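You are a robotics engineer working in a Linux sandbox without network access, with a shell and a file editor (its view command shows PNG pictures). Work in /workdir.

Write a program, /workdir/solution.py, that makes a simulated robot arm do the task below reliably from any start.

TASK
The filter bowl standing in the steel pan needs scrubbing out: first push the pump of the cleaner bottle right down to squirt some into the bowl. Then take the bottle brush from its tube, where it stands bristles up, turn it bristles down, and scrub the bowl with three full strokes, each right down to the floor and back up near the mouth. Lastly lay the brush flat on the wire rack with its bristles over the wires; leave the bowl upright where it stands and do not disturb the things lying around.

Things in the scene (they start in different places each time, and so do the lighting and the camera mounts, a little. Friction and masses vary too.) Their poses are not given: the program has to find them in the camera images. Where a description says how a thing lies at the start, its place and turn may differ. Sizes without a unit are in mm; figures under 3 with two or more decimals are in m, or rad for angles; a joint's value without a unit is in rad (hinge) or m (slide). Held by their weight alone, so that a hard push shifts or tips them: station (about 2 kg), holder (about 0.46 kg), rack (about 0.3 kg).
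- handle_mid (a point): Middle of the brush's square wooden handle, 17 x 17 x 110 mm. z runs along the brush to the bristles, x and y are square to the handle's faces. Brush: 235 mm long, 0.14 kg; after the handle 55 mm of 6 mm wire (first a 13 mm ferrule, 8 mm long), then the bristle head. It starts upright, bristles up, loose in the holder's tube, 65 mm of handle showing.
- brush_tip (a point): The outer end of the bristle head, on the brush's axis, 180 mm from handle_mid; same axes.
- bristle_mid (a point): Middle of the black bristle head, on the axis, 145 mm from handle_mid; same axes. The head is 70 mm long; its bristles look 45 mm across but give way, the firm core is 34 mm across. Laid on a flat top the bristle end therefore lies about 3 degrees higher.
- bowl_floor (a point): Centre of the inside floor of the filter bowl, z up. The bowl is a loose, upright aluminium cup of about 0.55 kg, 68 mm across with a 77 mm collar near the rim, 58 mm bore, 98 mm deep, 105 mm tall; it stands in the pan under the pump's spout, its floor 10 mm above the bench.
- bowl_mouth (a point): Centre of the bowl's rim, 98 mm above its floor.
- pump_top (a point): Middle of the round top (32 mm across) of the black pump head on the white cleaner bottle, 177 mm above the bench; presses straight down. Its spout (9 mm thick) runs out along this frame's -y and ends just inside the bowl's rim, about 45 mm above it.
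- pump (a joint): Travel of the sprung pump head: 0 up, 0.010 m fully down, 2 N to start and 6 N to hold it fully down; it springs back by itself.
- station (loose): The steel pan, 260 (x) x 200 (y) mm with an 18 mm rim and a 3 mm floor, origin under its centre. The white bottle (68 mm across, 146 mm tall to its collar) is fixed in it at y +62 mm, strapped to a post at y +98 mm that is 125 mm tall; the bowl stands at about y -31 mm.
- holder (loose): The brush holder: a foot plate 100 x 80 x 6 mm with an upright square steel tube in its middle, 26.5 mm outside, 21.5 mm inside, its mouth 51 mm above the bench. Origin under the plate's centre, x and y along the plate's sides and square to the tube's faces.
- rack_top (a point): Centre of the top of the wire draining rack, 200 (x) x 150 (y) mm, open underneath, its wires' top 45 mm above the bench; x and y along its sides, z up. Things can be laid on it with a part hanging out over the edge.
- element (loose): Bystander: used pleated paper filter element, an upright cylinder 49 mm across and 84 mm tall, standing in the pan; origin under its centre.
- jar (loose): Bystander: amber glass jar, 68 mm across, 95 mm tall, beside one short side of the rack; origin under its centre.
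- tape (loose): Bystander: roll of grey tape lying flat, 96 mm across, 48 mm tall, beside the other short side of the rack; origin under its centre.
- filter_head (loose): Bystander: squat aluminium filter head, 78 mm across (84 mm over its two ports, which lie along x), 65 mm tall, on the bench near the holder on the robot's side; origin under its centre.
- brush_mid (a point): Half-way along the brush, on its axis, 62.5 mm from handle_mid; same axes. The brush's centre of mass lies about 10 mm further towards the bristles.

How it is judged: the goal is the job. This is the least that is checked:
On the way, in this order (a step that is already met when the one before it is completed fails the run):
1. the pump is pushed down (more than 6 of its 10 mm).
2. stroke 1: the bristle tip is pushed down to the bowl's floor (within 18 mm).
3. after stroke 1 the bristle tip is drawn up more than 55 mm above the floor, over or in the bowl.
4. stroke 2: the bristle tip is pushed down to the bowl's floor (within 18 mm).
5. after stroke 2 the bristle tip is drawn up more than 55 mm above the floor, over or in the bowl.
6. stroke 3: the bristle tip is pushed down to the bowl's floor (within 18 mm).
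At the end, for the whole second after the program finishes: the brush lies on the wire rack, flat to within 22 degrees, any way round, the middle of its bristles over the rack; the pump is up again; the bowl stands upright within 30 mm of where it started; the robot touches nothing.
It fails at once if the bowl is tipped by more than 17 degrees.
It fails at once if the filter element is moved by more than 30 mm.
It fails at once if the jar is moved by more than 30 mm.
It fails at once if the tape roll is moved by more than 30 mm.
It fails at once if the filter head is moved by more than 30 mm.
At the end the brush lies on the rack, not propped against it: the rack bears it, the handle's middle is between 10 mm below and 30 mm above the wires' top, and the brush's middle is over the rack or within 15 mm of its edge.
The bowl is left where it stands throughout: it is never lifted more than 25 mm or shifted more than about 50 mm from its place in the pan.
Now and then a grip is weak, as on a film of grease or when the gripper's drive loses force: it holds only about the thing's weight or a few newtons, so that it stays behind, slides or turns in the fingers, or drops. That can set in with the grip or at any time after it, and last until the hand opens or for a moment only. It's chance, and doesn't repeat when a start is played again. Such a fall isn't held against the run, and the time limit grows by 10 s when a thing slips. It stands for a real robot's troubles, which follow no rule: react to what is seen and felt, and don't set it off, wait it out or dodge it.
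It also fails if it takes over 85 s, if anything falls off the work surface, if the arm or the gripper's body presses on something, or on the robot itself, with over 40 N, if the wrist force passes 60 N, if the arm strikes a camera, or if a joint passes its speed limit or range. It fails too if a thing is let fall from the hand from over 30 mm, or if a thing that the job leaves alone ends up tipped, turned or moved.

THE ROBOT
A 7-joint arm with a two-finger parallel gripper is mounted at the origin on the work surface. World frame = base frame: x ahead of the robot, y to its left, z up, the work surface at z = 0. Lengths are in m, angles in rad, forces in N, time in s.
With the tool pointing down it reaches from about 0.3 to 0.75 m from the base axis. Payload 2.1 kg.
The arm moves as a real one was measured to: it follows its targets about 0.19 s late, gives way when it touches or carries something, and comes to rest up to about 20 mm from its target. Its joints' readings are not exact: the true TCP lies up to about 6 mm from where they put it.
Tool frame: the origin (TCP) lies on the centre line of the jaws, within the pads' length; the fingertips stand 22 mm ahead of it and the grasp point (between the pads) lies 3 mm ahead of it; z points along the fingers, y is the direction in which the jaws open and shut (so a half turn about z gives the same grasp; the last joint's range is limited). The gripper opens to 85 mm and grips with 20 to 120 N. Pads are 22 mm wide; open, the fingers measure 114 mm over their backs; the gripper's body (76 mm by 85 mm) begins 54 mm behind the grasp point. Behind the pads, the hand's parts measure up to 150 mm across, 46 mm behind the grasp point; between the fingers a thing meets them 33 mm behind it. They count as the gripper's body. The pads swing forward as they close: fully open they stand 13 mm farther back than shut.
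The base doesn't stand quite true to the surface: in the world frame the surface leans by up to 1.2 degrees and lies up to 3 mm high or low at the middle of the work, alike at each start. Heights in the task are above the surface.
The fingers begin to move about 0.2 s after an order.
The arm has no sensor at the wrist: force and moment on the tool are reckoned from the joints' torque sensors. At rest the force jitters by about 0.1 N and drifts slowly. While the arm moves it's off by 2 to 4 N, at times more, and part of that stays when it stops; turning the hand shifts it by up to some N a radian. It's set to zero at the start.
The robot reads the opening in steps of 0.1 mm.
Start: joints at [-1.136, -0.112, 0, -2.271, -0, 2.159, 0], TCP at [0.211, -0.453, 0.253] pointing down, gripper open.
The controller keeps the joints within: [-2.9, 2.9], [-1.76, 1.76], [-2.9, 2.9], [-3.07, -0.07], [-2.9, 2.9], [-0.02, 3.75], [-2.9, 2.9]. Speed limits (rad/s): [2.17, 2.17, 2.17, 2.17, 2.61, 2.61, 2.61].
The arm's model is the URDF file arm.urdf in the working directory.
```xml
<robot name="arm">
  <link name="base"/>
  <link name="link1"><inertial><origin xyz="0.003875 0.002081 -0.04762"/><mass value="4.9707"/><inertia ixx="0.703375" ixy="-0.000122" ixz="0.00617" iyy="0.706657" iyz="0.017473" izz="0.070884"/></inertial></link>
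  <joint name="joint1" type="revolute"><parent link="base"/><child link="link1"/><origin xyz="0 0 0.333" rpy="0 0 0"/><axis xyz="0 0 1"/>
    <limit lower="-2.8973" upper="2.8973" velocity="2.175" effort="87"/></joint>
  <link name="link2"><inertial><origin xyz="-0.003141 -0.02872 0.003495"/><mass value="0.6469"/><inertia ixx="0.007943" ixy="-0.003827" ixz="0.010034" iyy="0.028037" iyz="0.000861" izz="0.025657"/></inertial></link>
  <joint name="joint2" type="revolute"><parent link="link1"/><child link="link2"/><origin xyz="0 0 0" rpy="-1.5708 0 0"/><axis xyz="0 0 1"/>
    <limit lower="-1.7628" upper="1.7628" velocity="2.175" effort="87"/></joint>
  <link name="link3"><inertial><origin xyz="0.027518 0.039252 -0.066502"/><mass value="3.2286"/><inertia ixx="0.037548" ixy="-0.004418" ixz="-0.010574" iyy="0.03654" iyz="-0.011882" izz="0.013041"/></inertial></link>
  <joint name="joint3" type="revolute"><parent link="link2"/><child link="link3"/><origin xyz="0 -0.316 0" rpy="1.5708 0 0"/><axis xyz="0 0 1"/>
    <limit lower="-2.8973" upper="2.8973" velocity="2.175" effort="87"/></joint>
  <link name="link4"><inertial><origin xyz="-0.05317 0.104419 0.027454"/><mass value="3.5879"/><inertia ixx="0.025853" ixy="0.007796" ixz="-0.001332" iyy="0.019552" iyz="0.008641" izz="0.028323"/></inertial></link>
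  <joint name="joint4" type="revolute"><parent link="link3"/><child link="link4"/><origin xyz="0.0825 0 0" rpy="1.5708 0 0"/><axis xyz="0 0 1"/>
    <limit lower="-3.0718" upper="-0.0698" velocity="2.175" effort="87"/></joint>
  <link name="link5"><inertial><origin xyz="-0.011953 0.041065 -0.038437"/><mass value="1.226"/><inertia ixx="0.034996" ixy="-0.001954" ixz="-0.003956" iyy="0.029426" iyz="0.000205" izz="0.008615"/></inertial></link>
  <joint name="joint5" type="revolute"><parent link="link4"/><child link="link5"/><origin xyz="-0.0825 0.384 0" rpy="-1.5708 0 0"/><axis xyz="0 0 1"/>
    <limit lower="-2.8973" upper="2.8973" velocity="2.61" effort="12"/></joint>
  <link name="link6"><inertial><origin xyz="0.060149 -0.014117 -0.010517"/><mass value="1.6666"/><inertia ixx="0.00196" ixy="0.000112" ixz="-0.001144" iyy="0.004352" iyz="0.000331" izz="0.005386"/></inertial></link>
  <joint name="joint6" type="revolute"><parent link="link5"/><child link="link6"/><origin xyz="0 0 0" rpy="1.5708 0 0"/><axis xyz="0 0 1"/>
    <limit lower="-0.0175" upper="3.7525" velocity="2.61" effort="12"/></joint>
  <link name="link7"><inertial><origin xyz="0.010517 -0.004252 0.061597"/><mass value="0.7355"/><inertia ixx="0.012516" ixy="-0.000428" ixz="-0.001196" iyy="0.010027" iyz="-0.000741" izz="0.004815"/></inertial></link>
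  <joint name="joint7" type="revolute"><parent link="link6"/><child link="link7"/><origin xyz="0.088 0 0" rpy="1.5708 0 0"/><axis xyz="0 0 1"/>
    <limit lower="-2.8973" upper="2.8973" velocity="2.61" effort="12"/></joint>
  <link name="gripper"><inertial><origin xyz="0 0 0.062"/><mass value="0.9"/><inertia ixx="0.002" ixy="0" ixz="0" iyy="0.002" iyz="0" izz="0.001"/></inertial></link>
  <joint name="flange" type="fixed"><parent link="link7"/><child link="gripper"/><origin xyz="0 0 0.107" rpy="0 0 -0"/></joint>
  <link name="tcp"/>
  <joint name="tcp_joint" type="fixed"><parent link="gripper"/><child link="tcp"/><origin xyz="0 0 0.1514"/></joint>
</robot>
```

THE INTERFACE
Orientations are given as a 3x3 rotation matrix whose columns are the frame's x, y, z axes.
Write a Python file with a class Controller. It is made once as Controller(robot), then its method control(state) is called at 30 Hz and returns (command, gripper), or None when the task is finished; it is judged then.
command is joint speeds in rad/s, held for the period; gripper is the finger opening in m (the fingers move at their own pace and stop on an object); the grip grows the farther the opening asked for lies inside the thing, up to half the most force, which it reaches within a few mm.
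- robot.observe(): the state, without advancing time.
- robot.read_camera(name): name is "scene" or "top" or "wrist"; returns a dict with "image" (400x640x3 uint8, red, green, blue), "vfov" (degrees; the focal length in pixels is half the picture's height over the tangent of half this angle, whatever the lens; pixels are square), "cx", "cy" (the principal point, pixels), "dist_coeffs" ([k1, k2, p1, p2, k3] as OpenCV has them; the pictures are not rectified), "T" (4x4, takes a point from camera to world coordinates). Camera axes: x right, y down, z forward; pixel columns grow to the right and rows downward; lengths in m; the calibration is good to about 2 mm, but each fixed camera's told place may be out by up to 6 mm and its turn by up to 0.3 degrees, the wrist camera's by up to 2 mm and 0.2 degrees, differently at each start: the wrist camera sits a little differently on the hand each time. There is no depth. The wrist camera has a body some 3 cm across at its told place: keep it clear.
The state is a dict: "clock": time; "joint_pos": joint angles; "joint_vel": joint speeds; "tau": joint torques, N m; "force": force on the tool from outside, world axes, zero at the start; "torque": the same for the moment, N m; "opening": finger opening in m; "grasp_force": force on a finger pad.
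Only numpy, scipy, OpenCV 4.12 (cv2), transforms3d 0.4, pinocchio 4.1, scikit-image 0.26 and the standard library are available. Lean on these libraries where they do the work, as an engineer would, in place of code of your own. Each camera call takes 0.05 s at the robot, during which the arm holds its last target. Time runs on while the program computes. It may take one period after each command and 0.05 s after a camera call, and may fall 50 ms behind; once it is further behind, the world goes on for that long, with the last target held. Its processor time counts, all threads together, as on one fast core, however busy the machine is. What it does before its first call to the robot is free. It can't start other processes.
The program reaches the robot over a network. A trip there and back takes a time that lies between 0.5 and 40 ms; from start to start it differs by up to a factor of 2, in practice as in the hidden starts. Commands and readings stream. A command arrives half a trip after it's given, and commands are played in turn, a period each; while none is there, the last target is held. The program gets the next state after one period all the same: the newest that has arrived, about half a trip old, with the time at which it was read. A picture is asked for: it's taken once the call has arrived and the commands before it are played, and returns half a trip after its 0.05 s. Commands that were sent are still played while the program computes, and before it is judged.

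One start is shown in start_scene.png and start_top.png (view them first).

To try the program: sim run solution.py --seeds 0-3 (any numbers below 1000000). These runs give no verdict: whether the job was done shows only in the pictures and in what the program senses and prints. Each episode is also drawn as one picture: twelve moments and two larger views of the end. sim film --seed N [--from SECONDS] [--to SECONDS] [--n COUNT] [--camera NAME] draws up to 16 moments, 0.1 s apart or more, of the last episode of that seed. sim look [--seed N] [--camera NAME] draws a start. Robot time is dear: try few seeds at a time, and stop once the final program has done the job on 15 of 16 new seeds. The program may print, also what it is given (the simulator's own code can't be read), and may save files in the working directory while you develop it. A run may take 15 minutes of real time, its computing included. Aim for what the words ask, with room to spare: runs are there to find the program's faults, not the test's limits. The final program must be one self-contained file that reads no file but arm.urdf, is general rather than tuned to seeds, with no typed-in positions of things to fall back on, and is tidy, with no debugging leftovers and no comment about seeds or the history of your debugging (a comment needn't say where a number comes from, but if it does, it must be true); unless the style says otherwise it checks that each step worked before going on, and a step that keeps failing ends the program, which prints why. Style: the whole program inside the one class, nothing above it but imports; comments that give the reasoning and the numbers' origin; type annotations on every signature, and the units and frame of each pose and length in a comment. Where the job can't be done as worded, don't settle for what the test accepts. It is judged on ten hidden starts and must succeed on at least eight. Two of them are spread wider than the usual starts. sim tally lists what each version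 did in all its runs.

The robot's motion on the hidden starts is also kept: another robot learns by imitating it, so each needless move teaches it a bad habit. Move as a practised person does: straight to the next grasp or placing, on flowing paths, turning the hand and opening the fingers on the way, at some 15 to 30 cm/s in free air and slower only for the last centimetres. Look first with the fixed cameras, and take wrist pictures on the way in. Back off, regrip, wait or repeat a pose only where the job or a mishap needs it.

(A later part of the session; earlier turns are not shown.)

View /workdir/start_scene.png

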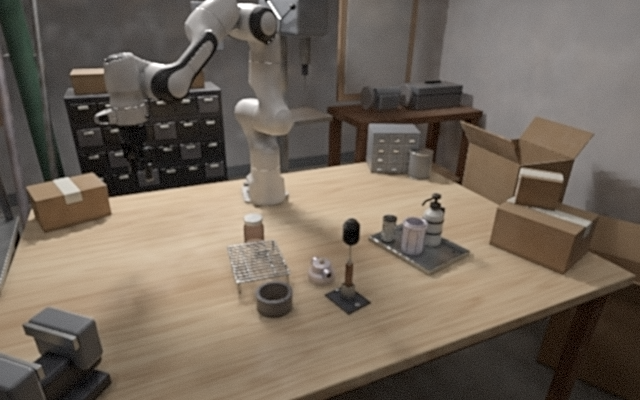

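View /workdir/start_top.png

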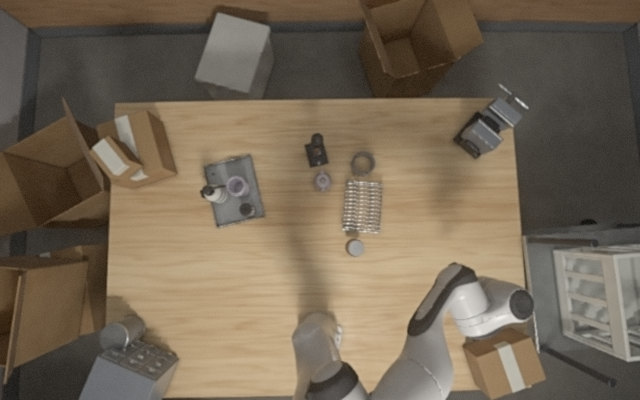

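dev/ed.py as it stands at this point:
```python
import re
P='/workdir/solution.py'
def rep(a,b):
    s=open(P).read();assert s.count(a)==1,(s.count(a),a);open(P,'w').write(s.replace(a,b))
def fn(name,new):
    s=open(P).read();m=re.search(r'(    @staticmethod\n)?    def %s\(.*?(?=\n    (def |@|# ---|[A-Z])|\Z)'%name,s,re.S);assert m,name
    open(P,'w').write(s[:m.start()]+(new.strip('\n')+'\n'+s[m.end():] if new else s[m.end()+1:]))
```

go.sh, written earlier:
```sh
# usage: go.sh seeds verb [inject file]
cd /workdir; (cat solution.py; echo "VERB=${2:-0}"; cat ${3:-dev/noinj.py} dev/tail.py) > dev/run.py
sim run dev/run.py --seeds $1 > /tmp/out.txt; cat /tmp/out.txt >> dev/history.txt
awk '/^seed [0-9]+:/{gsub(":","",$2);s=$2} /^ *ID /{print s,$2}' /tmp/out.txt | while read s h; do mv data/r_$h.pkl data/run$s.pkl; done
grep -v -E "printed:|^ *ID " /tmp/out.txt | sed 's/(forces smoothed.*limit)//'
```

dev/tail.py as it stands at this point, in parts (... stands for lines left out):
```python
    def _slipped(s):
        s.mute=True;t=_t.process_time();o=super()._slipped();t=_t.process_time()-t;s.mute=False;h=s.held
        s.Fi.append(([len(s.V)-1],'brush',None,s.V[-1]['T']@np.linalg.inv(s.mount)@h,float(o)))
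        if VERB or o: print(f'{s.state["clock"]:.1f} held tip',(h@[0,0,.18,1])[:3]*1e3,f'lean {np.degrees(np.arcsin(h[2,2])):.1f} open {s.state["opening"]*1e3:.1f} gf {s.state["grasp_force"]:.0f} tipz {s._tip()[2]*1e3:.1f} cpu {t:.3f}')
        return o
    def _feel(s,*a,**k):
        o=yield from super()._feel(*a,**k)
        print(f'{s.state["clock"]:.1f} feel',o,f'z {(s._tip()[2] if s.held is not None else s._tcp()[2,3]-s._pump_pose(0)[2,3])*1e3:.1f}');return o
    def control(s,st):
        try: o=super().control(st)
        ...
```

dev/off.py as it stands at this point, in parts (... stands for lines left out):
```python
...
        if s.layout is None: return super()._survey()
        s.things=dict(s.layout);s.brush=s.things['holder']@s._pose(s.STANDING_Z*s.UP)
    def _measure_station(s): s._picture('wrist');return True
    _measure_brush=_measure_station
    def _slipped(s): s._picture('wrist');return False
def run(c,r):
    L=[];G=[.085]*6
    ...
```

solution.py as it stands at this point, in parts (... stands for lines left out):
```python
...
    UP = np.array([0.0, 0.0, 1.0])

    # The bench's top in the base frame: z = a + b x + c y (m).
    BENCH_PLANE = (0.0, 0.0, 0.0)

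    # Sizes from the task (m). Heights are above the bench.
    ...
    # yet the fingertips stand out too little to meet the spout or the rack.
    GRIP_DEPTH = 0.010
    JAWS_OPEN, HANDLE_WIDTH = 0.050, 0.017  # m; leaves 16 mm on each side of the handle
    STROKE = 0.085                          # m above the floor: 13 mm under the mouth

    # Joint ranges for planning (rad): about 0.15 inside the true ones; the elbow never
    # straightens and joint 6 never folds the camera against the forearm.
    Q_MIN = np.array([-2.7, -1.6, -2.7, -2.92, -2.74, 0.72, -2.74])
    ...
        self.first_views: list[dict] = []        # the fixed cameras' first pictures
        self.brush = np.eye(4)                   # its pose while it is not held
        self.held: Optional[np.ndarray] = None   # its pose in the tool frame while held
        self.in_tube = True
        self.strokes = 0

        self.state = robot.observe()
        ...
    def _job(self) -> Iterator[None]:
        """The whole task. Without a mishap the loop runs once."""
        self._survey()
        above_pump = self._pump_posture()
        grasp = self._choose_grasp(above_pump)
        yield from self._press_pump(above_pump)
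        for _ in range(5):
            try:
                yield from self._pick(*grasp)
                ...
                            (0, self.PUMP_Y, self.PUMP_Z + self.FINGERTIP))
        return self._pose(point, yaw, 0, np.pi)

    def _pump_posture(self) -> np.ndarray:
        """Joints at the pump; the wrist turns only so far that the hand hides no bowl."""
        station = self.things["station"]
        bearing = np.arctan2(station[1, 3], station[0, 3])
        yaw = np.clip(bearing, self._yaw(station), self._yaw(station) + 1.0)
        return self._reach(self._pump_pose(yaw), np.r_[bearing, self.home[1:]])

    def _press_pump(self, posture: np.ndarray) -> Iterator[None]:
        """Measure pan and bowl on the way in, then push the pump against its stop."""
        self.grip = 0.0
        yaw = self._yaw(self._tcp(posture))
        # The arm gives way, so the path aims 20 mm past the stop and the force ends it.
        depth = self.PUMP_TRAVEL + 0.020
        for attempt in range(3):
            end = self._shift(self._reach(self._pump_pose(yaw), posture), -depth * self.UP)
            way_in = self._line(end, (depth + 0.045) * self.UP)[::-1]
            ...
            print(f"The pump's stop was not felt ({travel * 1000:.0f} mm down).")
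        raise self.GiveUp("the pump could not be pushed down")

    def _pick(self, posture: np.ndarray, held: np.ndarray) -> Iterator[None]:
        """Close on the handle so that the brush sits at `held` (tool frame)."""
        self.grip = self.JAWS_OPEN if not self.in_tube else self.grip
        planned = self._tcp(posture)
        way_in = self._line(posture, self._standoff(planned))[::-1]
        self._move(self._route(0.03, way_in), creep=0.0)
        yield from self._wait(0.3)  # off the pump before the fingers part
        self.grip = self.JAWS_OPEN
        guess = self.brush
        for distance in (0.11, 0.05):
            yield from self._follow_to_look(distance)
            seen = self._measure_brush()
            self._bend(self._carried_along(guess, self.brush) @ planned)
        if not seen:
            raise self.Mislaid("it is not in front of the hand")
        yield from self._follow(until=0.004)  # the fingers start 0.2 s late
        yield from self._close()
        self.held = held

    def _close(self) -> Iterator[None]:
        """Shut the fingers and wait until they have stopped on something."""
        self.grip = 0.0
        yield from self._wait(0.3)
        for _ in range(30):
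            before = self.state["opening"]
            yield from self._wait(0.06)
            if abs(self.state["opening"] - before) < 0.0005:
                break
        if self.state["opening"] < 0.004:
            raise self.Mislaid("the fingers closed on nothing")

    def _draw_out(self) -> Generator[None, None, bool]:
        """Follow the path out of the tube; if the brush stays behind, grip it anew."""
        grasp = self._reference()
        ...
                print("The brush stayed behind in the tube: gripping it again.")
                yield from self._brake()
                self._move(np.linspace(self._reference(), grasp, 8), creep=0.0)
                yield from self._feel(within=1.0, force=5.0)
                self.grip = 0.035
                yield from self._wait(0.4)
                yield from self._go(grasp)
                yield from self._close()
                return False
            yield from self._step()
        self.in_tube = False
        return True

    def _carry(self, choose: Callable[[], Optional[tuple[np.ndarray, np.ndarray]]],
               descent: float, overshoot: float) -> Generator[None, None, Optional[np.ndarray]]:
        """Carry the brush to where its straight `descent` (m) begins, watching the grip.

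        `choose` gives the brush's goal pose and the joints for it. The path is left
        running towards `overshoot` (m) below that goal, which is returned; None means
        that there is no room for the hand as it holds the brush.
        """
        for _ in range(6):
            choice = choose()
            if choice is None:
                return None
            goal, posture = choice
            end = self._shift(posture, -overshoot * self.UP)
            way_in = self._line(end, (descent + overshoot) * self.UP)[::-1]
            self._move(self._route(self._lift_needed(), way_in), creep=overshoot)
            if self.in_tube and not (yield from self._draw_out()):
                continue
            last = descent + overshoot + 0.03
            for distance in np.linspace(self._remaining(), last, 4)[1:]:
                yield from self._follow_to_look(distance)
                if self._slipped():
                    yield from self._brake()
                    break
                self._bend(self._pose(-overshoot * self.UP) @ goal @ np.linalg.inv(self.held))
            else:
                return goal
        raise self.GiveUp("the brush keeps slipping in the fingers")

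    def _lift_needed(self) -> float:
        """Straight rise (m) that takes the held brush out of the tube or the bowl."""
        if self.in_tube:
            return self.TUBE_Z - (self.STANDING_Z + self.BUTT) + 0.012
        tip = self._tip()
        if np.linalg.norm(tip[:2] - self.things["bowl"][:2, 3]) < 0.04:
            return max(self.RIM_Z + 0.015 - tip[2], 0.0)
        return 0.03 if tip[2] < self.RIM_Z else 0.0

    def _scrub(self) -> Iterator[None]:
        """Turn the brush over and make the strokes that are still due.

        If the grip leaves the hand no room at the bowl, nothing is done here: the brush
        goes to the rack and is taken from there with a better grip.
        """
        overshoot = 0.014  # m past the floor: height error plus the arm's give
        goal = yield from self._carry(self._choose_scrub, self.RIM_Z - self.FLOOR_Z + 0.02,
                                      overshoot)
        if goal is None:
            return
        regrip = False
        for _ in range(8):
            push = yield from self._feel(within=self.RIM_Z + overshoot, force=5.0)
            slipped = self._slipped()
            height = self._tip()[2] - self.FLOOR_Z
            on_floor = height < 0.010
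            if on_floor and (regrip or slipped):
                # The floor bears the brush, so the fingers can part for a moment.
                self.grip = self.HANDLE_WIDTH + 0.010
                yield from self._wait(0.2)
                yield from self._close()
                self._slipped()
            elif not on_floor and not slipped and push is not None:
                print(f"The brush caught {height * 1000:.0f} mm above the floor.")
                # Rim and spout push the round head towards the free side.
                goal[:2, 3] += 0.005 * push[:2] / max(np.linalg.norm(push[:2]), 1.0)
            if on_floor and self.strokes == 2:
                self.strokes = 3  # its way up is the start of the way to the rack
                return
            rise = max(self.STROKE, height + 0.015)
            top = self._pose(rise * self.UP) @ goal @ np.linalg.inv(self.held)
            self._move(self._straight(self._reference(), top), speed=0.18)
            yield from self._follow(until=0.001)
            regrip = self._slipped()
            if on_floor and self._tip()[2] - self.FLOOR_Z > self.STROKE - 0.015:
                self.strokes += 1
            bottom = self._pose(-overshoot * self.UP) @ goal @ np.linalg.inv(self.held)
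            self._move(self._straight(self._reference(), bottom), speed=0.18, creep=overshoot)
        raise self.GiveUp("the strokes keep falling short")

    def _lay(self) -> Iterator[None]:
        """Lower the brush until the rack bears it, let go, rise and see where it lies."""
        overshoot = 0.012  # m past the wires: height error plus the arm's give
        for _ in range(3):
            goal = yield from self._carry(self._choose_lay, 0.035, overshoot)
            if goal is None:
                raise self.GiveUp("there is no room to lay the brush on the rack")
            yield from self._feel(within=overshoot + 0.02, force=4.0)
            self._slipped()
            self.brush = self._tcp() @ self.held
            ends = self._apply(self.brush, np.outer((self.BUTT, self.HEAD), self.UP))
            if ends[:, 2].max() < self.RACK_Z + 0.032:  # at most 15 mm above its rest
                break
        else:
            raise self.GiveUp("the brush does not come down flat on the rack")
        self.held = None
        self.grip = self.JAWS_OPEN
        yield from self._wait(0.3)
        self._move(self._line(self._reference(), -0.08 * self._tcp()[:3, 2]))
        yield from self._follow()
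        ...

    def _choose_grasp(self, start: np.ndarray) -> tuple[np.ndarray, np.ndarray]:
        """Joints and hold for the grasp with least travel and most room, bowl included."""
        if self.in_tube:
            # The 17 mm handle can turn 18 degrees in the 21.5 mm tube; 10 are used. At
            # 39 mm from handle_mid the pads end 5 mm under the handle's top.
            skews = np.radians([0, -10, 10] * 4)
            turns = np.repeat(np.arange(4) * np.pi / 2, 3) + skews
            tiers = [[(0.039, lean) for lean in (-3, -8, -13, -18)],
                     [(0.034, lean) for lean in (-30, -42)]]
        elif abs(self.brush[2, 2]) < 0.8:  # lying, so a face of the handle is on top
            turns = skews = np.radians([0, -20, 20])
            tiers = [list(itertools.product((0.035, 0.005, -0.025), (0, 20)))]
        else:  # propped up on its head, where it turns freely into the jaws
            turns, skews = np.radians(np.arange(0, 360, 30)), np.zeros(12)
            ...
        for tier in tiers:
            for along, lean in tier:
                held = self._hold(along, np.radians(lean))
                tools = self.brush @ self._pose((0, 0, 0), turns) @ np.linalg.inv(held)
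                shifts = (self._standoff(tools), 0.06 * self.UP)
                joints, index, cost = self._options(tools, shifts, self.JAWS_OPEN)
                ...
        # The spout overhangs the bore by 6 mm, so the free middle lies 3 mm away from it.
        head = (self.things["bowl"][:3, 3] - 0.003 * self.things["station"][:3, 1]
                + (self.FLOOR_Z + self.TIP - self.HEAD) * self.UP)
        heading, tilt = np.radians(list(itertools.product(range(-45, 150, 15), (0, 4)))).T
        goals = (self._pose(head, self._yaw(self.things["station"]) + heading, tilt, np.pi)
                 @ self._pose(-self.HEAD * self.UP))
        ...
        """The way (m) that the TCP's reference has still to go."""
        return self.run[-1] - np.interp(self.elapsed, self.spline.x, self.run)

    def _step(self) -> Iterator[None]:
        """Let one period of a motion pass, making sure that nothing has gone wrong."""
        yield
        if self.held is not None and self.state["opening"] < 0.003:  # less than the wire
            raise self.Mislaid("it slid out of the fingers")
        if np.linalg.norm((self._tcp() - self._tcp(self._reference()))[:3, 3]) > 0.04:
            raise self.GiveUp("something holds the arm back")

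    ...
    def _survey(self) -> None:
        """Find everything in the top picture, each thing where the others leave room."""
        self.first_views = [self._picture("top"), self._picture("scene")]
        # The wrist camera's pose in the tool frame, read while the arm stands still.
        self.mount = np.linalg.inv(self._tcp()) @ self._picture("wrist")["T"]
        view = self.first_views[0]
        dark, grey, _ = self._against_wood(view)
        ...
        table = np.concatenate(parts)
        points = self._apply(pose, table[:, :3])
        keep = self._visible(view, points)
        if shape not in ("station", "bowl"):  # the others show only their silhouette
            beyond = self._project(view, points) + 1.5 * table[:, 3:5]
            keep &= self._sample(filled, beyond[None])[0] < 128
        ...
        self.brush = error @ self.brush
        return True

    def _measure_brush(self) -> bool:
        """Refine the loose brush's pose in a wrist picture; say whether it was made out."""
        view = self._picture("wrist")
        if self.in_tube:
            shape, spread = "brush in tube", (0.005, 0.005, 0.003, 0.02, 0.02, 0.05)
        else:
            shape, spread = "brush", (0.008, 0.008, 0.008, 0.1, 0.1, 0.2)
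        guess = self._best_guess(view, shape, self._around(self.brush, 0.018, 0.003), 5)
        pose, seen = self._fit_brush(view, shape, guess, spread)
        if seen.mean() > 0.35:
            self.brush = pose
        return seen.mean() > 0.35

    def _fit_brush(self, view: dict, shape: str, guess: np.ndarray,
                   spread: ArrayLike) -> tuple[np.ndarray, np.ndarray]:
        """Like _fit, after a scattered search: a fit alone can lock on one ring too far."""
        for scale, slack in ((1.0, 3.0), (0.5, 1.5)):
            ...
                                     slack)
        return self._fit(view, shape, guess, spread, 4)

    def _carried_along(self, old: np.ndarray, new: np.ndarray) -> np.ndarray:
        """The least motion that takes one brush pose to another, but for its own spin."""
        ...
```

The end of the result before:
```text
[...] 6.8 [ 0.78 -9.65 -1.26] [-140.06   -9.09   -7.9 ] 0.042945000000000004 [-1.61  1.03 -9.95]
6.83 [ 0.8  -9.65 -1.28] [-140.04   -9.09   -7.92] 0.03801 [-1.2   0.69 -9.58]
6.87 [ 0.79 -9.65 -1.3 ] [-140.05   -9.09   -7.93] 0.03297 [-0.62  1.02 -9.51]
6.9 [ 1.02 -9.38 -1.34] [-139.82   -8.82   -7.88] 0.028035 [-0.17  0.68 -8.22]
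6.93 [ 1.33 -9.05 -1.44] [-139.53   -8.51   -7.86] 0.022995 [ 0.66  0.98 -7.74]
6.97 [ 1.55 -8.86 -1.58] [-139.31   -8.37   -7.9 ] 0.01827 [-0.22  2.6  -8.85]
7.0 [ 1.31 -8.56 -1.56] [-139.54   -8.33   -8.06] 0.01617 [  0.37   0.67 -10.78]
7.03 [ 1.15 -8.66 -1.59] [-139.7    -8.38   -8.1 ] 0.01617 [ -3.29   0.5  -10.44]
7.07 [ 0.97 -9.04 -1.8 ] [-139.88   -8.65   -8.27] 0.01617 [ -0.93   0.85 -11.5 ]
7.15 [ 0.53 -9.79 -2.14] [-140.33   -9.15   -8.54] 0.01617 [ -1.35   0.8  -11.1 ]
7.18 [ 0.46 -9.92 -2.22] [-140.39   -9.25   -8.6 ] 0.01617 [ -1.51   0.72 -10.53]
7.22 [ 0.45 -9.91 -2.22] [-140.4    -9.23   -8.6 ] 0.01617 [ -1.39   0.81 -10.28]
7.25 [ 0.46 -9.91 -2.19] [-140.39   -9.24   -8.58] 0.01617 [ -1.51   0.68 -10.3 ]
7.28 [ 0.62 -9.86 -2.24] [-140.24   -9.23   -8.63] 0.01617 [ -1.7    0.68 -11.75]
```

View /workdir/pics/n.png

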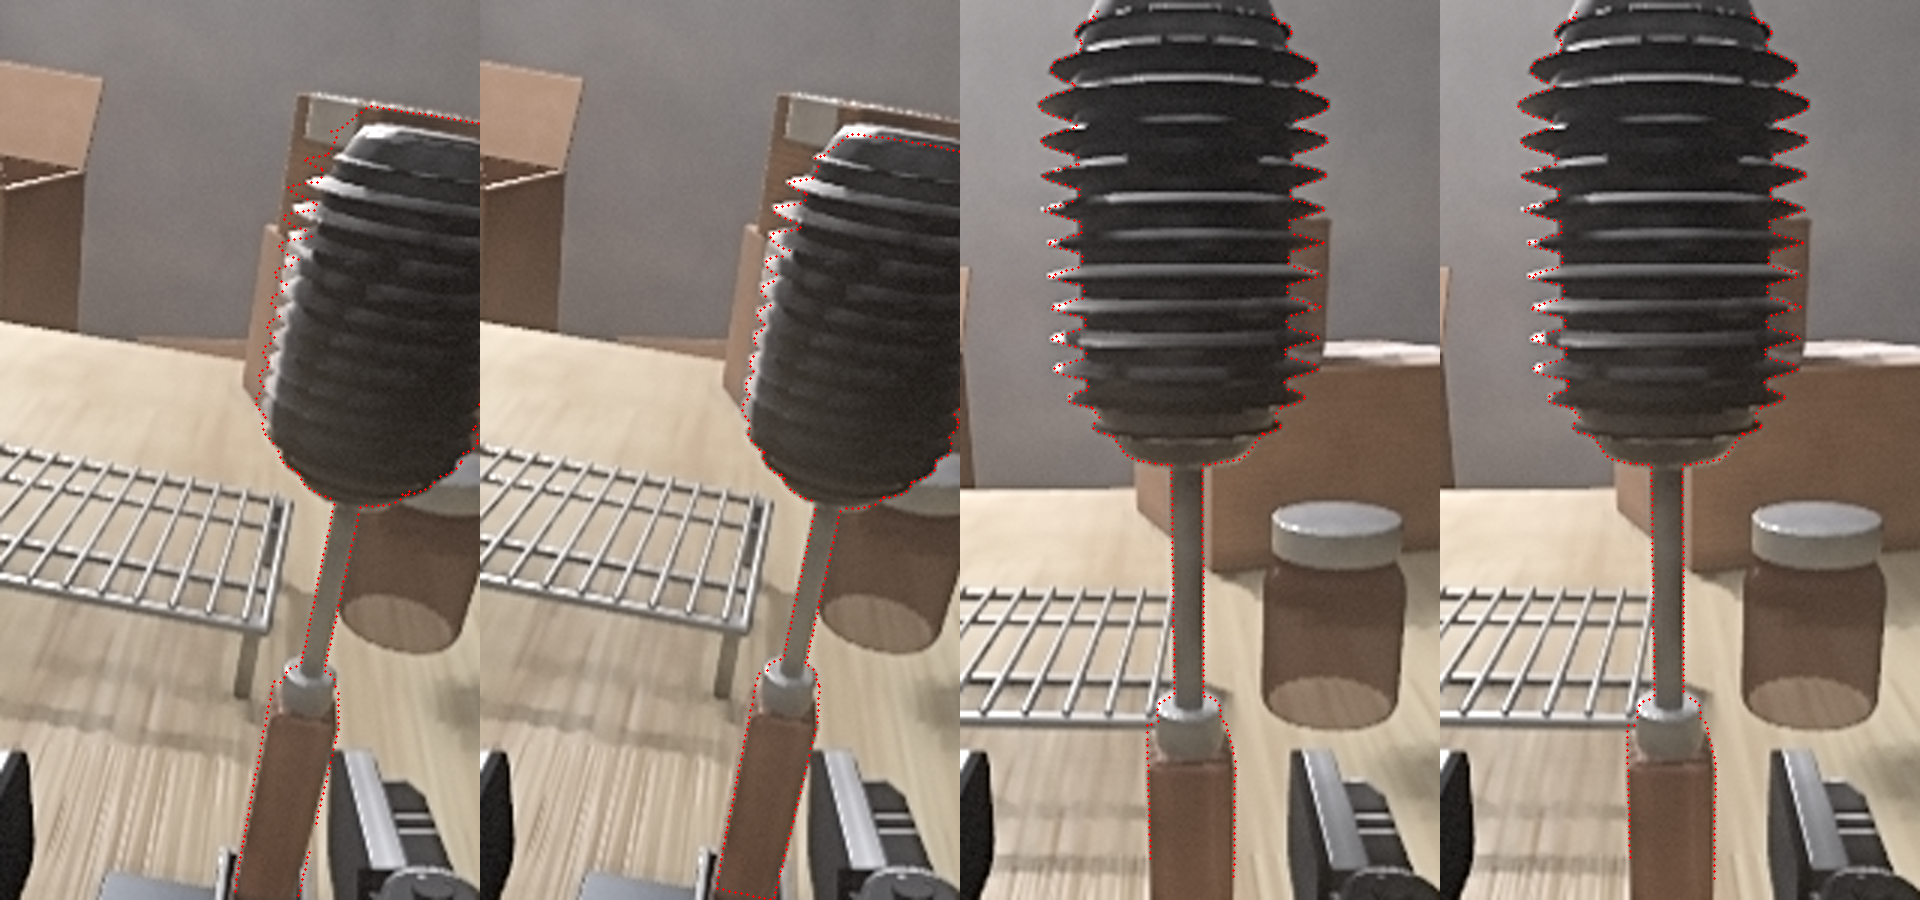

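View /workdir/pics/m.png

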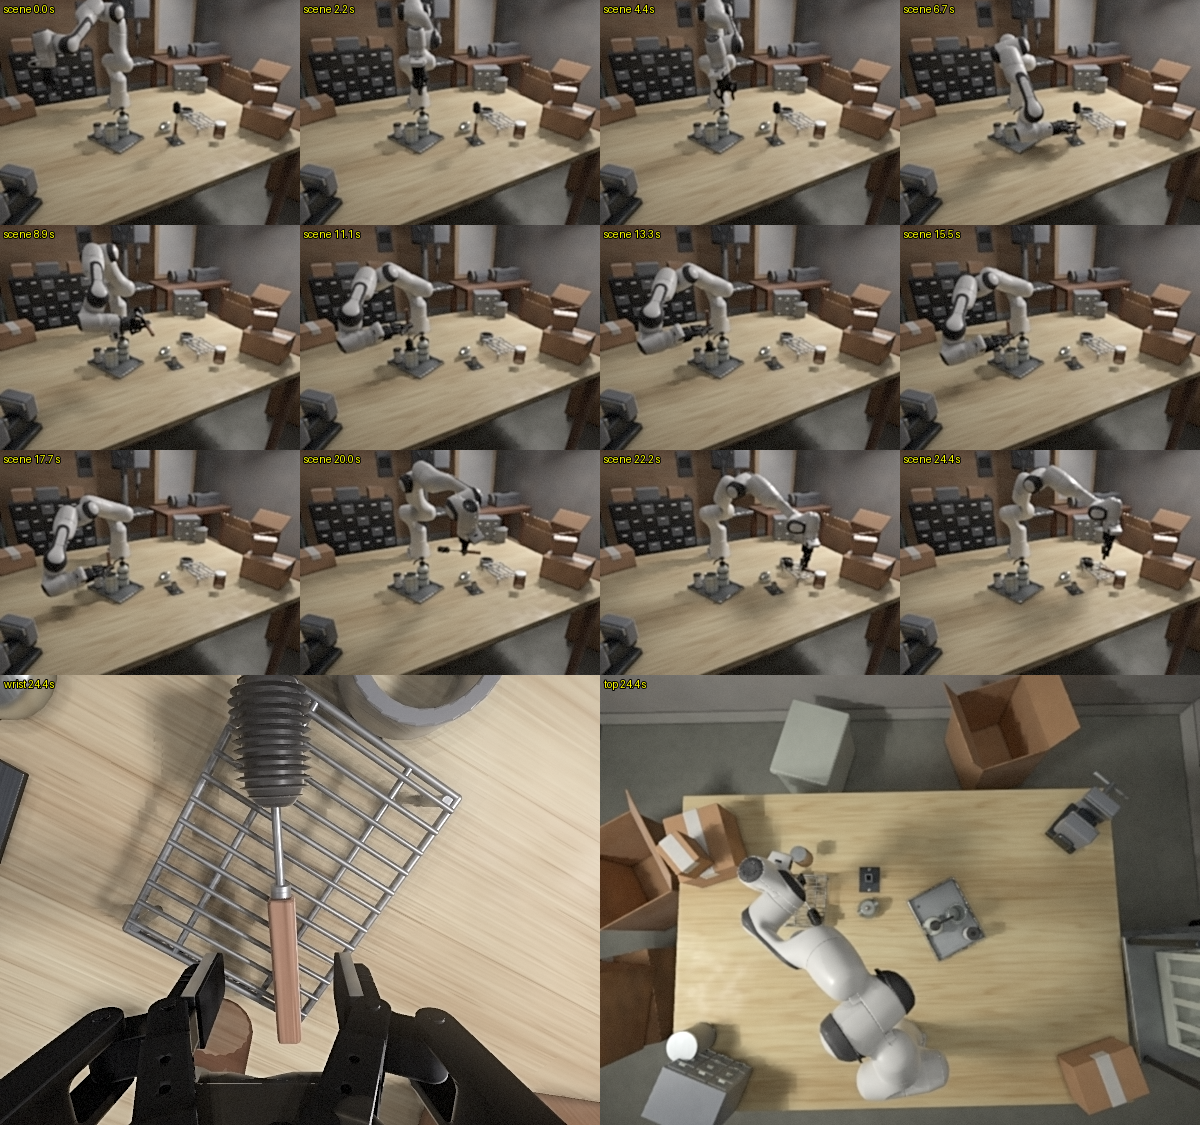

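```bash
cd /workdir; python - <<'E'
import sys;sys.path.insert(0,'/workdir/dev')
from ed import *
rep("BENCH_PLANE = (0.0, 0.0, 0.0)","BENCH_PLANE = (-0.005, 0.014, -0.005)")
fn('_pump_pose','''
    def _pump_pose(self) -> np.ndarray:
        """TCP pose with the shut fingertips just on the pump's top, pointing down."""
        station = self.things["station"]
        top = self._apply(station, (0, self.PUMP_Y, self.PUMP_Z))
        bearing = np.arctan2(top[1], top[0])
        # The wrist turns only so far that the fingers do not hide the bowl.
        turn = np.clip(0, *self._yaw(self._pose(top, -bearing) @ station) + np.array([0, 1.0]))
        # Near the end of its reach the hand leans outwards and presses with a tip's edge.
        lean = np.clip(4 * (np.hypot(*top[:2]) - 0.72), 0, 0.6)
        return (self._pose(top + 0.011 * np.sin(lean) * self.UP, bearing, -lean)
                @ self._pose(self.FINGERTIP * self.UP, np.clip(turn, -1.5, 1.5), 0, np.pi))
''')
fn('_pump_posture','')
rep('''        above_pump = self._pump_posture()
        grasp = self._choose_grasp(above_pump)
        yield from self._press_pump(above_pump)
''','''        pump = self._pump_pose()
        at_pump = self._reach(pump, np.r_[np.arctan2(pump[1, 3], pump[0, 3]), self.home[1:]])
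        grasp = self._choose_grasp(at_pump)
        yield from self._press_pump(at_pump)
''')
rep("        yaw = self._yaw(self._tcp(posture))\n","")
s=open(P).read().replace("_pump_pose(yaw)","_pump_pose()");open(P,'w').write(s)
fn('_pick','''
    def _pick(self, posture: np.ndarray, held: np.ndarray) -> Iterator[None]:
        """From near `posture`, close on the handle so the brush sits at `held` (tool frame)."""
        planned = self._tcp(posture) @ held

        def aim() -> np.ndarray:
            """TCP pose for the brush as last seen, from the planned side."""
            pose = self.brush.copy()
            tip_over = Rotation.align_vectors(pose[:3, 2], planned[:3, 2])[0]
            pose[:3, :3] = tip_over.as_matrix() @ planned[:3, :3]
            return pose @ np.linalg.inv(held)

        way_in = self._line(self._reach(aim(), posture), self._standoff(aim()))[::-1]
        self._move(self._route(0.03, way_in), creep=0.0)
        yield from self._wait(0.4)  # off the pump before the fingers part
        self.grip = self.JAWS_OPEN
        seen = False
        for distance in (0.11, 0.055):
            yield from self._follow_to_look(distance)
            seen |= self._measure_brush()
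            self._bend(aim())
        if not seen:
            raise self.Mislaid("it is not in front of the hand")
        yield from self._follow(until=0.005)  # the fingers start 0.2 s late
        yield from self._close()
        self.held, self.in_view = held, True
''')
rep('''            raise self.Mislaid("the fingers closed on nothing")
''','''            raise self.Mislaid("the fingers closed on nothing")
        self.has_slipped = False
''')
rep('''                yield from self._feel(within=1.0, force=5.0)
''','''                yield from self._feel(within=1.0, force=5.0)
                # The pads can slide 60 mm at most, up to the head. Any higher, and the
                # brush stands on the tube's mouth, where it must not be let go.
                if self._tcp()[2, 3] > start + 0.066:
                    self.in_tube = False
                    self._find_in_hand()
                    return False
''')
rep('''                if self._slipped():
                    yield from self._brake()
                    break
''','''                if not self._sits_still():
                    yield from self._brake()
                    self._find_in_hand()
                    break
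''')
rep("for _ in range(6):\n            choice","for _ in range(8):\n            choice")
rep("way_in), creep=overshoot)","way_in), creep=overshoot + 0.004)")
rep("return 0.03 if tip[2] < self.RIM_Z else 0.0","return 0.04 if tip[2] < self.RIM_Z else 0.0")
fn('_scrub','''
    def _scrub(self) -> Iterator[None]:
        """Turn the brush over and make the strokes that are still due.

        If the grip leaves the hand no room at the bowl, they stay due: the brush goes to
        the rack and is taken from there with a better grip.
        """
        for _ in range(5):
            goal = yield from self._carry(self._choose_scrub, self.RIM_Z - self.FLOOR_Z + 0.02)
            if goal is None or (yield from self._stroke(goal)):
                return
        raise self.GiveUp("the brush does not get down to the bowl's floor")

    def _stroke(self, goal: np.ndarray) -> Generator[None, None, bool]:
        """Stroke up and down over the brush's `goal`; False means it must be put in anew."""
        def head_for(height: float, creep: Optional[float] = None) -> None:
            """Start moving the tip to `height` (m) above the floor."""
            tool = self._pose(height * self.UP) @ goal @ np.linalg.inv(self.held)
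            self._move(self._straight(self._reference(), tool), speed=0.2, creep=creep)

        floor = self._apply(goal, self.TIP * self.UP)[2]
        sliding = False
        for _ in range(7):
            push = yield from self._feel(within=self.RIM_Z + self.OVERSHOOT, force=4.5)
            height = self._tip()[2] - floor
            if height > 0.010 and sliding:
                # It has slid out by that much and is gripped firmly again.
                self.held = self.held @ self._pose(height * self.UP)
            elif height > 0.010:
                print(f"The brush caught {height * 1000:.0f} mm above the bowl's floor.")
                # Rim and spout push the round head towards the free side.
                if push is not None:
                    self.things["bowl"][:2, 3] += 0.005 * push[:2] / max(np.hypot(*push[:2]), 1)
                return False
            elif self.has_slipped:
                # A fresh grip: the floor bears the brush while the fingers part briefly.
                head_for(0.0)
                yield from self._follow()
                self.grip = self.HANDLE_WIDTH + 0.010
                yield from self._wait(0.2)
                yield from self._close()
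            if self.strokes == 2:
                self.strokes = 3  # its way up is the start of the way to the rack
                return True
            head_for(self.STROKE)
            yield from self._follow(until=0.002)
            expected = self.held
            sliding = not self._sits_still()
            if sliding:
                self._find_in_hand()
                if abs((np.linalg.inv(expected) @ self.held)[0] @ (0, 0, self.TIP, 1)) > 0.008:
                    return False  # it has turned, so the hand needs another pose
                self.held = expected  # the floor will push a loose brush back
            else:
                self.strokes += 1
            past = 0.0 if sliding else self.OVERSHOOT
            head_for(-past, creep=past)
        return False
''')
rep('''               descent: float, overshoot: float) -> Gen''','''               descent: float) -> Gen''')
s=open(P).read();a=s.index('    def _carry(');b=s.index('    def _lift_needed')
s=s[:a]+s[a:b].replace('`overshoot` (m)','OVERSHOOT').replace('        for _ in range(8)','        past = self.OVERSHOOT\n        for _ in range(8)').replace('overshoot','past')+s[b:];open(P,'w').write(s)
rep('''        overshoot = 0.012  # m past the wires: height error plus the arm's give
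''','');rep("0.035, overshoot)","0.035)");rep("within=overshoot + 0.02","within=self.OVERSHOOT + 0.025")
rep('''            self._slipped()
            self.brush''','''            if not self._sits_still():
                self._find_in_hand()
            self.brush''')
rep('''13 mm under the mouth
''','''13 mm under the mouth
    OVERSHOOT = 0.012  # m aimed past floor and wires: the height's error plus the arm's give
''')
rep('''        self.in_tube = True
        self.strokes''','''        self.mount = np.eye(4)                   # the wrist camera's pose in the tool frame
        self.in_tube = True
        self.in_view = True       # the last look made out the held brush
        self.has_slipped = False  # it has moved in the fingers since they closed
        self.strokes''')
rep('''        # The wrist camera's pose in the tool frame, read while the arm stands still.
''','')
rep("[:3, 3]) > 0.04:","[:3, 3]) > 0.035:")
fn('_carried_along','')
fn('_measure_brush','''
    def _measure_brush(self) -> bool:
        """Refine the loose brush's pose in a wrist picture; say whether it was made out."""
        view = self._picture("wrist")
        if self.in_tube:
            shape, spread = "brush in tube", (0.005, 0.005, 0.003, 0.01, 0.01, 0.05)
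        else:
            shape, spread = "brush", (0.008, 0.005, 0.005, 0.05, 0.05, 0.05)
        guess = self._best_guess(view, shape, self._around(self.brush, 0.018, 0.003), 5)
        pose, seen = self._fit_brush(view, shape, guess, spread)
        if seen.mean() < 0.5:
            return False
        self.brush = pose
        return True
''')
fn('_fit_brush','''
    def _fit_brush(self, view: dict, shape: str, pose: np.ndarray, spread: ArrayLike,
                   tries: int = 3) -> tuple[np.ndarray, np.ndarray]:
        """Like _fit, after a scattered search: a fit alone can lock on one ring too far."""
        seen = np.zeros(1, bool)
        for _ in range(tries):
            guess = pose
            for scale, slack in ((1.0, 3.0), (0.5, 1.5)):
                draws = np.r_[np.zeros((1, 6)), scale * self.rng.normal(size=(300, 6)) * spread]
                guesses = guess @ self._pose(draws[:, :3], draws[:, 5], draws[:, 4], draws[:, 3])
                guess = self._best_guess(view, shape, guesses, slack)
            fitted, on_edge = self._fit(view, shape, guess, spread, 4)
            if on_edge.mean() > seen.mean():
                pose, seen = fitted, on_edge
            if seen.mean() > 0.75:
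                break
        return pose, seen
''')
fn('_slipped','''
    def _sits_still(self) -> bool:
        """Whether the held brush's tip is within 10 mm of where it was; if so, refine it."""
        view = self._picture("wrist")
        tool = view["T"] @ np.linalg.inv(self.mount)
        pose, seen = self._fit_brush(view, "brush", tool @ self.held, self.PLAY_IN_HAND)
        if seen.mean() < 0.55:
            return not self.in_view  # news only if it could be made out before
        held = np.linalg.inv(tool) @ pose
        if np.linalg.norm((held - self.held) @ (0, 0, self.TIP, 1)) > 0.010:
            return False
        self.held, self.in_view = held, True
        return True

    def _find_in_hand(self) -> None:
        """After a slip, try all the ways in which the brush can sit between the pads."""
        self._check_hold()
        view = self._picture("wrist")
        tool = view["T"] @ np.linalg.inv(self.mount)
        along, lean = np.meshgrid(np.arange(-0.06, 0.1, 0.003), np.radians(range(-54, 66, 3)))
        # The outline changes with the pose, so the range is searched in patches.
        fits = [self._fit_brush(view, "brush", tool @ self.held, self.PLAY_IN_HAND)]
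        for rows in np.array_split(tool @ self._hold(along[..., None], lean), 4):
            for patch in np.array_split(rows, 5, axis=1):
                middle = patch[len(patch) // 2, patch.shape[1] // 2]
                guesses = np.r_[middle[None], patch.reshape(-1, 4, 4)]
                guess = self._best_guess(view, "brush", guesses, 5)
                fits.append(self._fit_brush(view, "brush", guess, self.PLAY_IN_HAND, tries=1))
        # Summing favours the pose that explains the longest outline.
        pose, _ = max(fits, key=lambda fit: (fit[1] - 0.5).sum())
        pose, seen = self._fit_brush(view, "brush", pose, self.PLAY_IN_HAND)
        self.in_view, self.has_slipped = seen.mean() > 0.55, True
        if self.in_view:
            self.held = np.linalg.inv(tool) @ pose
        print("The brush has slipped in the fingers.")

    def _find_brush(self) -> Optional[np.ndarray]:
        """Rough pose of the loose brush: new black and new red in both fixed cameras."""
        standing = self._apply(self.things["holder"],
                               np.outer((self.TUBE_Z, self.STANDING_Z + self.TIP), self.UP))
        maps = []
        for name, first in zip(("top", "scene"), self.first_views):
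            view = self._picture(name)
            dark, _, red = self._against_wood(view)
            old = cv2.merge(self._against_wood(first))
            cv2.polylines(old, [self._project(first, standing).astype(np.int32)], False, 0, 24)
            cues = np.clip(cv2.merge([np.minimum(dark - 0.4, dark - old[..., 0]) / 0.5,
                                      np.minimum(red, red - old[..., 2]) / 0.12]), 0, 1)
            for centre, radius in zip(view["arm"][0][0], view["arm"][1]):  # hidden: undecided
                size = (radius + 0.01) * view["focal"] / np.linalg.norm(centre - view["T"][:3, 3])
                cv2.circle(cues, self._project(view, centre).astype(int), int(size), (0.2, 0.2), -1)
            maps.append((view, cv2.GaussianBlur(cues[..., 0], (0, 0), 2.5),
                         cv2.GaussianBlur(cues[..., 1], (0, 0), 1.2)))

        def evidence(points: np.ndarray, cue: int) -> np.ndarray:
            """Blackness (cue 1) or redness (2) at points, the mean of both cameras."""
            return sum(self._sample(m[cue], self._project(m[0], points)) for m in maps) / 2

        heads = np.concatenate([self._grid((0.5, 0), (0.38, 0.66), 0.006, height)
                                for height in np.arange(0.017, 0.22, 0.015)])
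        blackness = evidence(heads, 1)
        peaks = heads.reshape(-1, 3)[np.argsort(-blackness, axis=None)[:600:6]]
        in_bowl = self.things["bowl"][:3, 3] + (self.FLOOR_Z + self.TIP - self.HEAD) * self.UP
        heading, slant = np.radians(np.mgrid[0:360:4, 3:180:6]).reshape(2, -1)
        turns = self._pose((0, 0, 0), heading, slant) @ self._pose(-self.HEAD * self.UP)
        marks = self._apply(turns, np.outer((-0.045, -0.02, 0, 0.02, 0.045, 0.125, 0.165), self.UP))
        best, found = 0.4, None
        for head in (in_bowl, *peaks):
            points = head + marks
            score = evidence(points[:, :5], 2).mean(1)
            if head is in_bowl:  # only the handle shows, and it stands steeply
                score *= slant > np.radians(150)
            else:
                score = np.sqrt(score * evidence(points[:, 5:], 1).mean(1)) * (points[:, 0, 2] > 0)
            if score.max() > best:
                best, found = score.max(), self._pose(head) @ turns[score.argmax()]
        return found
''')
rep('''        if self.held is not None and self.state["opening"] < 0.003:  # less than the wire
            raise self.Mislaid("it slid out of the fingers")
''','''        self._check_hold()
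''')
rep('''    def _step(self''','''    def _check_hold(self) -> None:
        """Notice when the fingers have shut further than even the 6 mm wire allows."""
        if self.held is not None and self.state["opening"] < 0.003:
            raise self.Mislaid("it slid out of the fingers")

    def _step(self''')
rep('''    # Joint ranges for''','''    # Between flat pads the brush can only slide in their plane and turn about their
    # normal: its play along and about its own axes (m, rad) from one look to the next.
    PLAY_IN_HAND = (0.003, 0.001, 0.004, 0.005, 0.025, 0.0)

    # Joint ranges for''')
rep('''        if shape not in ("station", "bowl"):''','''        if shape == "brush":  # the bowl hides what is in it
            keep &= ((np.linalg.norm(points[:, :2] - self.things["bowl"][:2, 3], axis=1) > 0.035)
                     | (points[:, 2] > self.RIM_Z))
        if shape not in ("station", "bowl"):''')
rep('''        if self.in_tube:
            # The 17 mm''','''        # A loose brush is planned for 6 mm higher: the pads may graze what it lies on.
        axis = self.brush[:3, 2]
        brush = self._pose(self.brush[:3, 3] + 0.006 * self.UP, np.arctan2(axis[1], axis[0]),
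                           np.arccos(np.clip(axis[2], -1, 1)))
        if self.in_tube:
            brush = self._pose(self.brush[:3, 3], self._yaw(self.things["holder"]))
            # The 17 mm''')
rep("tools = self.brush @ self._pose((0, 0, 0), turns)","tools = brush @ self._pose((0, 0, 0), turns)")
rep("(-3, -8, -13, -18)]","(2, -3, -8, -13, -18)]");rep("(-30, -42)","(-25, -35)");rep("-0.025), (0, 20))","-0.025), (0, 15, 30))")
rep("abs(self.brush[2, 2]) < 0.8","abs(axis[2]) < 0.8");rep("range(-45, 150, 15)","range(-40, 150, 10)")
E
sed -i 's/_pump_pose(0)/_pump_pose()/' dev/tail.py dev/off.py; sed -i "s/def _slipped(s): s._picture('wrist');return False/def _sits_still(s): s._picture('wrist');return True/" dev/off.py; sed -i 's/_slipped/_sits_still/g; s/if VERB or o:/if VERB or not o:/' dev/tail.py
python - <<'E'
s=open('/workdir/dev/tail.py').read()
s=s.replace("    def _feel(","""    def _find_in_hand(s):
        s.mute=True;super()._find_in_hand();s.mute=False;h=s.held
        s.Fi.append(([len(s.V)-1],'brush',None,s.V[-1]['T']@np.linalg.inv(s.mount)@h,1))
        print(f'{s.state["clock"]:.1f} WIDE',s.in_view,(h@[0,0,.18,1])[:3]*1e3,f'lean {np.degrees(np.arcsin(h[2,2])):.1f}')
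    def _find_brush(s):
        s.mute=False;p=super()._find_brush();print(f'{s.state["clock"]:.1f} FIND',None if p is None else (p[:3,3]*1e3,p[:3,2]*10))
        if p is not None: s.Fi.append(([len(s.V)-2,len(s.V)-1],'brush',None,p,1))
        return p
    def _feel(""")
open('/workdir/dev/tail.py','w').write(s)
E
python dev/plan.py 1000 1200 > /tmp/w.txt; grep -c Done /tmp/w.txt; grep -E "Stop|NOSC" /tmp/w.txt | cut -c1-430; DUMP=0 bash dev/go.sh 2-5 1 | grep -v "held tip"
```

```text
199
1009 [ 0.53 -0.4 ] 29.5s G 0.12s az-58 lean-35 r44 [-0.   0.5  0.2 -2.  -1.5  2.2 -0.7][0.41m 0.04s r61/61][0.54m 0.09s r24/24] NOSCRUB[0.58m 0.04s r50/32] G 0.20s az8 lean0 r13 [ 0.5  0.2  0.2 -2.5 -0.2  2.7 -2.3][0.26m 0.04s r49/49] S az-0 r31 [-1.   0.7 -0.1 -1.8  1.7  1.6 -2.5][1.06m 0.07s r93/5][1.16m 0.06s r48/-6]Done 
1023 [ 0.63 -0.41] 30.7s G 0.13s az52 lean-35 r44 [-0.4  0.6  0.1 -1.8  1.3  2.3  0.9][0.50m 0.04s r61/61][0.37m 0.04s r37/37] NOSCRUB[0.68m 0.04s r50/33] G 0.19s az-18 lean0 r13 [ 0.6  0.3  0.2 -2.4 -0.2  2.6 -1.8][0.26m 0.04s r49/49] S az-0 r33 [-1.   0.7  0.1 -1.7  1.8  1.8 -2.5][1.10m 0.08s r63/7][1.03m 0.06s r48/-6]Done 
1027 [ 0.62 -0.39] 30.2s G 0.13s az50 lean-18 r49 [-0.6  0.6  0.3 -2.1  1.7  2.2  0.5][0.50m 0.04s r61/61][0.42m 0.04s r40/40] NOSCRUB[0.57m 0.04s r50/33] G 0.19s az-18 lean0 r13 [ 0.3  0.5  0.5 -2.  -0.5  2.5 -1.7][0.25m 0.04s r49/49] S az-0 r31 [-1.   0.7  0.2 -1.7  1.7  1.8 -2.4][1.11m 0.06s r91/3][1.06m 0.06s r48/-6]Done 
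1029 [ 0.37 -0.23] 2.6s G 0.06s az-118 lean-13 r25 [ 0.6  1.3 -0.6 -1.  -0.4  1.2 -0.8][0.41m 0.04s r61/61]Stopped: there is no free way for the arm. 
1073 [ 0.63 -0.31] 28.6s G 0.10s az-73 lean-35 r44 [ 0.3  0.5  0.  -2.1 -1.2  2.  -0.7][0.55m 0.04s r61/61][0.53m 0.06s r24/24] NOSCRUB[0.47m 0.04s r50/30] G 0.20s az-26 lean0 r13 [ 0.5  0.2  0.2 -2.5 -0.2  2.7 -1.8][0.26m 0.04s r48/48] S az30 r31 [-0.8  0.7 -0.1 -1.7  1.7  1.6 -2.4][0.94m 0.09s r86/3][0.86m 0.07s r48/-6]Done 
1152 [ 0.54 -0.4 ] 30.1s G 0.12s az72 lean-35 r44 [-0.4  0.9  0.1 -1.4  1.   1.9  0.9][0.43m 0.04s r61/61][0.40m 0.04s r37/37] NOSCRUB[0.69m 0.04s r50/33] G 0.09s az-37 lean15 r14 [ 0.5  0.6  0.3 -1.9 -0.7  2.4 -1.2][0.23m 0.04s r47/47] S az40 r16 [-1.   1.  -0.1 -1.3  1.2  1.5 -2.3][1.08m 0.07s r85/3][1.07m 0.06s r50/-6]Done 
1155 [0.6 0.2] 30.3s G 0.08s az67 lean-35 r42 [-0.2  0.9 -0.3 -1.4  1.3  1.9  0.9][0.90m 0.04s r61/61][0.56m 0.05s r24/24] NOSCRUB[0.52m 0.04s r50/21] G 0.25s az-9 lean15 r14 [-0.2  0.3 -0.3 -2.4  0.9  2.9  1.9][0.23m 0.04s r47/47] S az80 r25 [ 0.1  0.7 -0.2 -1.6  1.3  1.5 -2.5][0.72m 0.04s r86/4][0.68m 0.04s r50/-6]Done 
1191 [ 0.6  -0.29] 27.5s G 0.09s az-92 lean-35 r44 [ 0.3  1.  -0.1 -1.1 -0.8  1.7 -1. ][0.56m 0.04s r61/61][0.56m 0.07s r22/22] NOSCRUB[0.52m 0.04s r50/29] G 0.27s az-29 lean0 r15 [ 0.4  0.1  0.  -2.6 -0.1  2.7 -2.1][0.22m 0.04s r49/49] S az80 r28 [-1.   0.9  0.1 -1.6  1.3  1.5 -2.5][0.78m 0.06s r86/8][0.77m 0.06s r51/-6]Done 
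seed 2: ran (24.98 s, 0.44 s of it while the program computed)
  peaks : {'wrist_N': 14.37, 'joint_speed': 0.55}
    0.2 holder 1.00 [717.9  39.7   0. ] [3.1 0.  0. ]
    3.8 station 0.77 [499.4 288.9  -0.1] [-16.1   0.    0. ]
    3.8 bowl 0.78 [493.7 257.6  -0.1] [-16.1   0.    0. ]
    4.9 feel [-2.2 -2.  13.8] z -9.2
    7.3 brush in tube 0.83 [718.   40.4  49.7] [ 4.7  0.1 -0.4]
    7.8 brush in tube 0.89 [715.3  41.2  50.5] [ 2.4  0.  -0.5]
    13.4 feel [-2.1 -1.6  4.7] z 10.5
    15.4 feel [-1.6 -0.5  4.7] z 10.6
    17.6 feel [-1.7 -0.9  4.9] z 10.6
    22.2 feel [-2.4  1.7  6.4] z 66.4
    23.6 brush 0.75 [ 583.5 -353.6   49. ] [106.5  85.5 -32. ]
    23.6 brush 0.75 [ 583.5 -353.6   49.2] [102.5  85.5 -36. ]
    Done: pumped, scrubbed three strokes, brush on the rack.
seed 3: ran (23.57 s, 0.61 s of it while the program computed)
  peaks : {'wrist_N': 14.8, 'joint_speed': 0.61}
    0.2 holder 1.00 [659.   34.7   0. ] [1.9 0.  0. ]
    2.3 station 0.79 [ 559.1 -281.4    1.2] [11.8  0.   0. ]
    2.3 bowl 0.71 [ 567.7 -310.3    1.2] [11.8  0.   0. ]
    3.4 feel [-3.7  1.4 13.9] z -10.9
    5.7 brush in tube 0.69 [662.3  33.6  60.7] [ 2.7 -0.5  0.1]
    5.7 brush in tube 0.69 [662.   32.6  60.8] [ 1.4 -0.4 -0.2]
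    5.7 brush in tube 0.90 [661.6  38.9  54.9] [ 0.2 -0.2 -0.5]
    6.5 brush in tube 0.84 [660.9  39.4  54.6] [ 7.4 -0.2 -0.7]
    12.3 feel [-0.6  0.1  5.7] z 8.1
    14.4 feel [-0.6  1.   5.4] z 8.1
    16.5 feel [-1.9  0.3  6.7] z 8.0
    20.9 feel [-3.1 -2.3 10.4] z 67.8
    22.2 brush 0.77 [406.7 276.2  53.5] [-12.9  87.1  37. ]
    Done: pumped, scrubbed three strokes, brush on the rack.
seed 4: ran (23.99 s, 0.45 s of it while the program computed)
  peaks : {'wrist_N': 15.37, 'joint_speed': 0.61}
    0.2 holder 1.00 [539.5  81.6   0. ] [4.2 0.  0. ]
    4.0 station 0.78 [442.9 356.8   0.4] [-2.9  0.   0. ]
    4.0 bowl 0.75 [445.6 328.    0.4] [-2.9  0.   0. ]
    5.1 feel [-5.6 -2.2 13.7] z -7.8
    7.7 brush in tube 0.86 [547.1  89.   56.5] [ 6.  -0.6  0.8]
    8.1 brush in tube 0.85 [545.2  87.8  56.2] [ 3.3 -0.3  0. ]
    13.4 feel [-1.1 -0.6  5.8] z 7.9
    15.4 feel [-0.9 -2.3  6.1] z 8.4
    17.4 feel [0.8 0.  4.7] z 8.9
    21.3 feel [-4.5  2.9 12.2] z 67.8
    22.6 brush 0.81 [ 511.3 -245.9   50. ] [-129.3   85.8   30.7]
    Done: pumped, scrubbed three strokes, brush on the rack.
seed 5: ran (23.05 s, 0.55 s of it while the program computed)
  peaks : {'wrist_N': 15.41, 'joint_speed': 0.61}
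    0.2 holder 1.00 [687.    0.9   0. ] [-1.  0.  0.]
    2.2 station 0.80 [ 480.4 -266.2    2.9] [-12.7   0.    0. ]
    2.2 bowl 0.76 [ 478.5 -293.1    2.9] [-12.7   0.    0. ]
    3.3 feel [-5.9  2.6 14.3] z -11.4
    5.6 brush in tube 0.64 [693.6   0.4  56.4] [-4.4 -0.7  0.4]
    5.6 brush in tube 0.89 [693.2   4.6  52.3] [-8.9 -0.2 -0.9]
    6.2 brush in tube 0.90 [691.8   3.   54.1] [-3.  -0.1 -1. ]
    11.8 feel [-2.1  0.4  6.8] z 8.7
    13.9 feel [0.2 0.5 5.2] z 8.8
    16.1 feel [-0.6  0.9  6.7] z 8.7
    20.3 feel [-3.6 -2.1 10.7] z 68.8
    21.6 brush 0.72 [432.3 290.1  49.6] [-23.7  86.3  33.3]
    21.6 brush 0.73 [432.4 290.2  50.4] [-5.4 85.5 51.6]
    21.6 brush 0.73 [432.7 290.4  50. ] [ 3.1 83.9 60.2]
    Done: pumped, scrubbed three strokes, brush on the rack.
seed 2 drawn, picture: /workdir/pics/film_33_2.png
seed 3 drawn, picture: /workdir/pics/film_33_3.png
seed 4 drawn, picture: /workdir/pics/film_33_4.png
seed 5 drawn, picture: /workdir/pics/film_33_5.png
4 run
```

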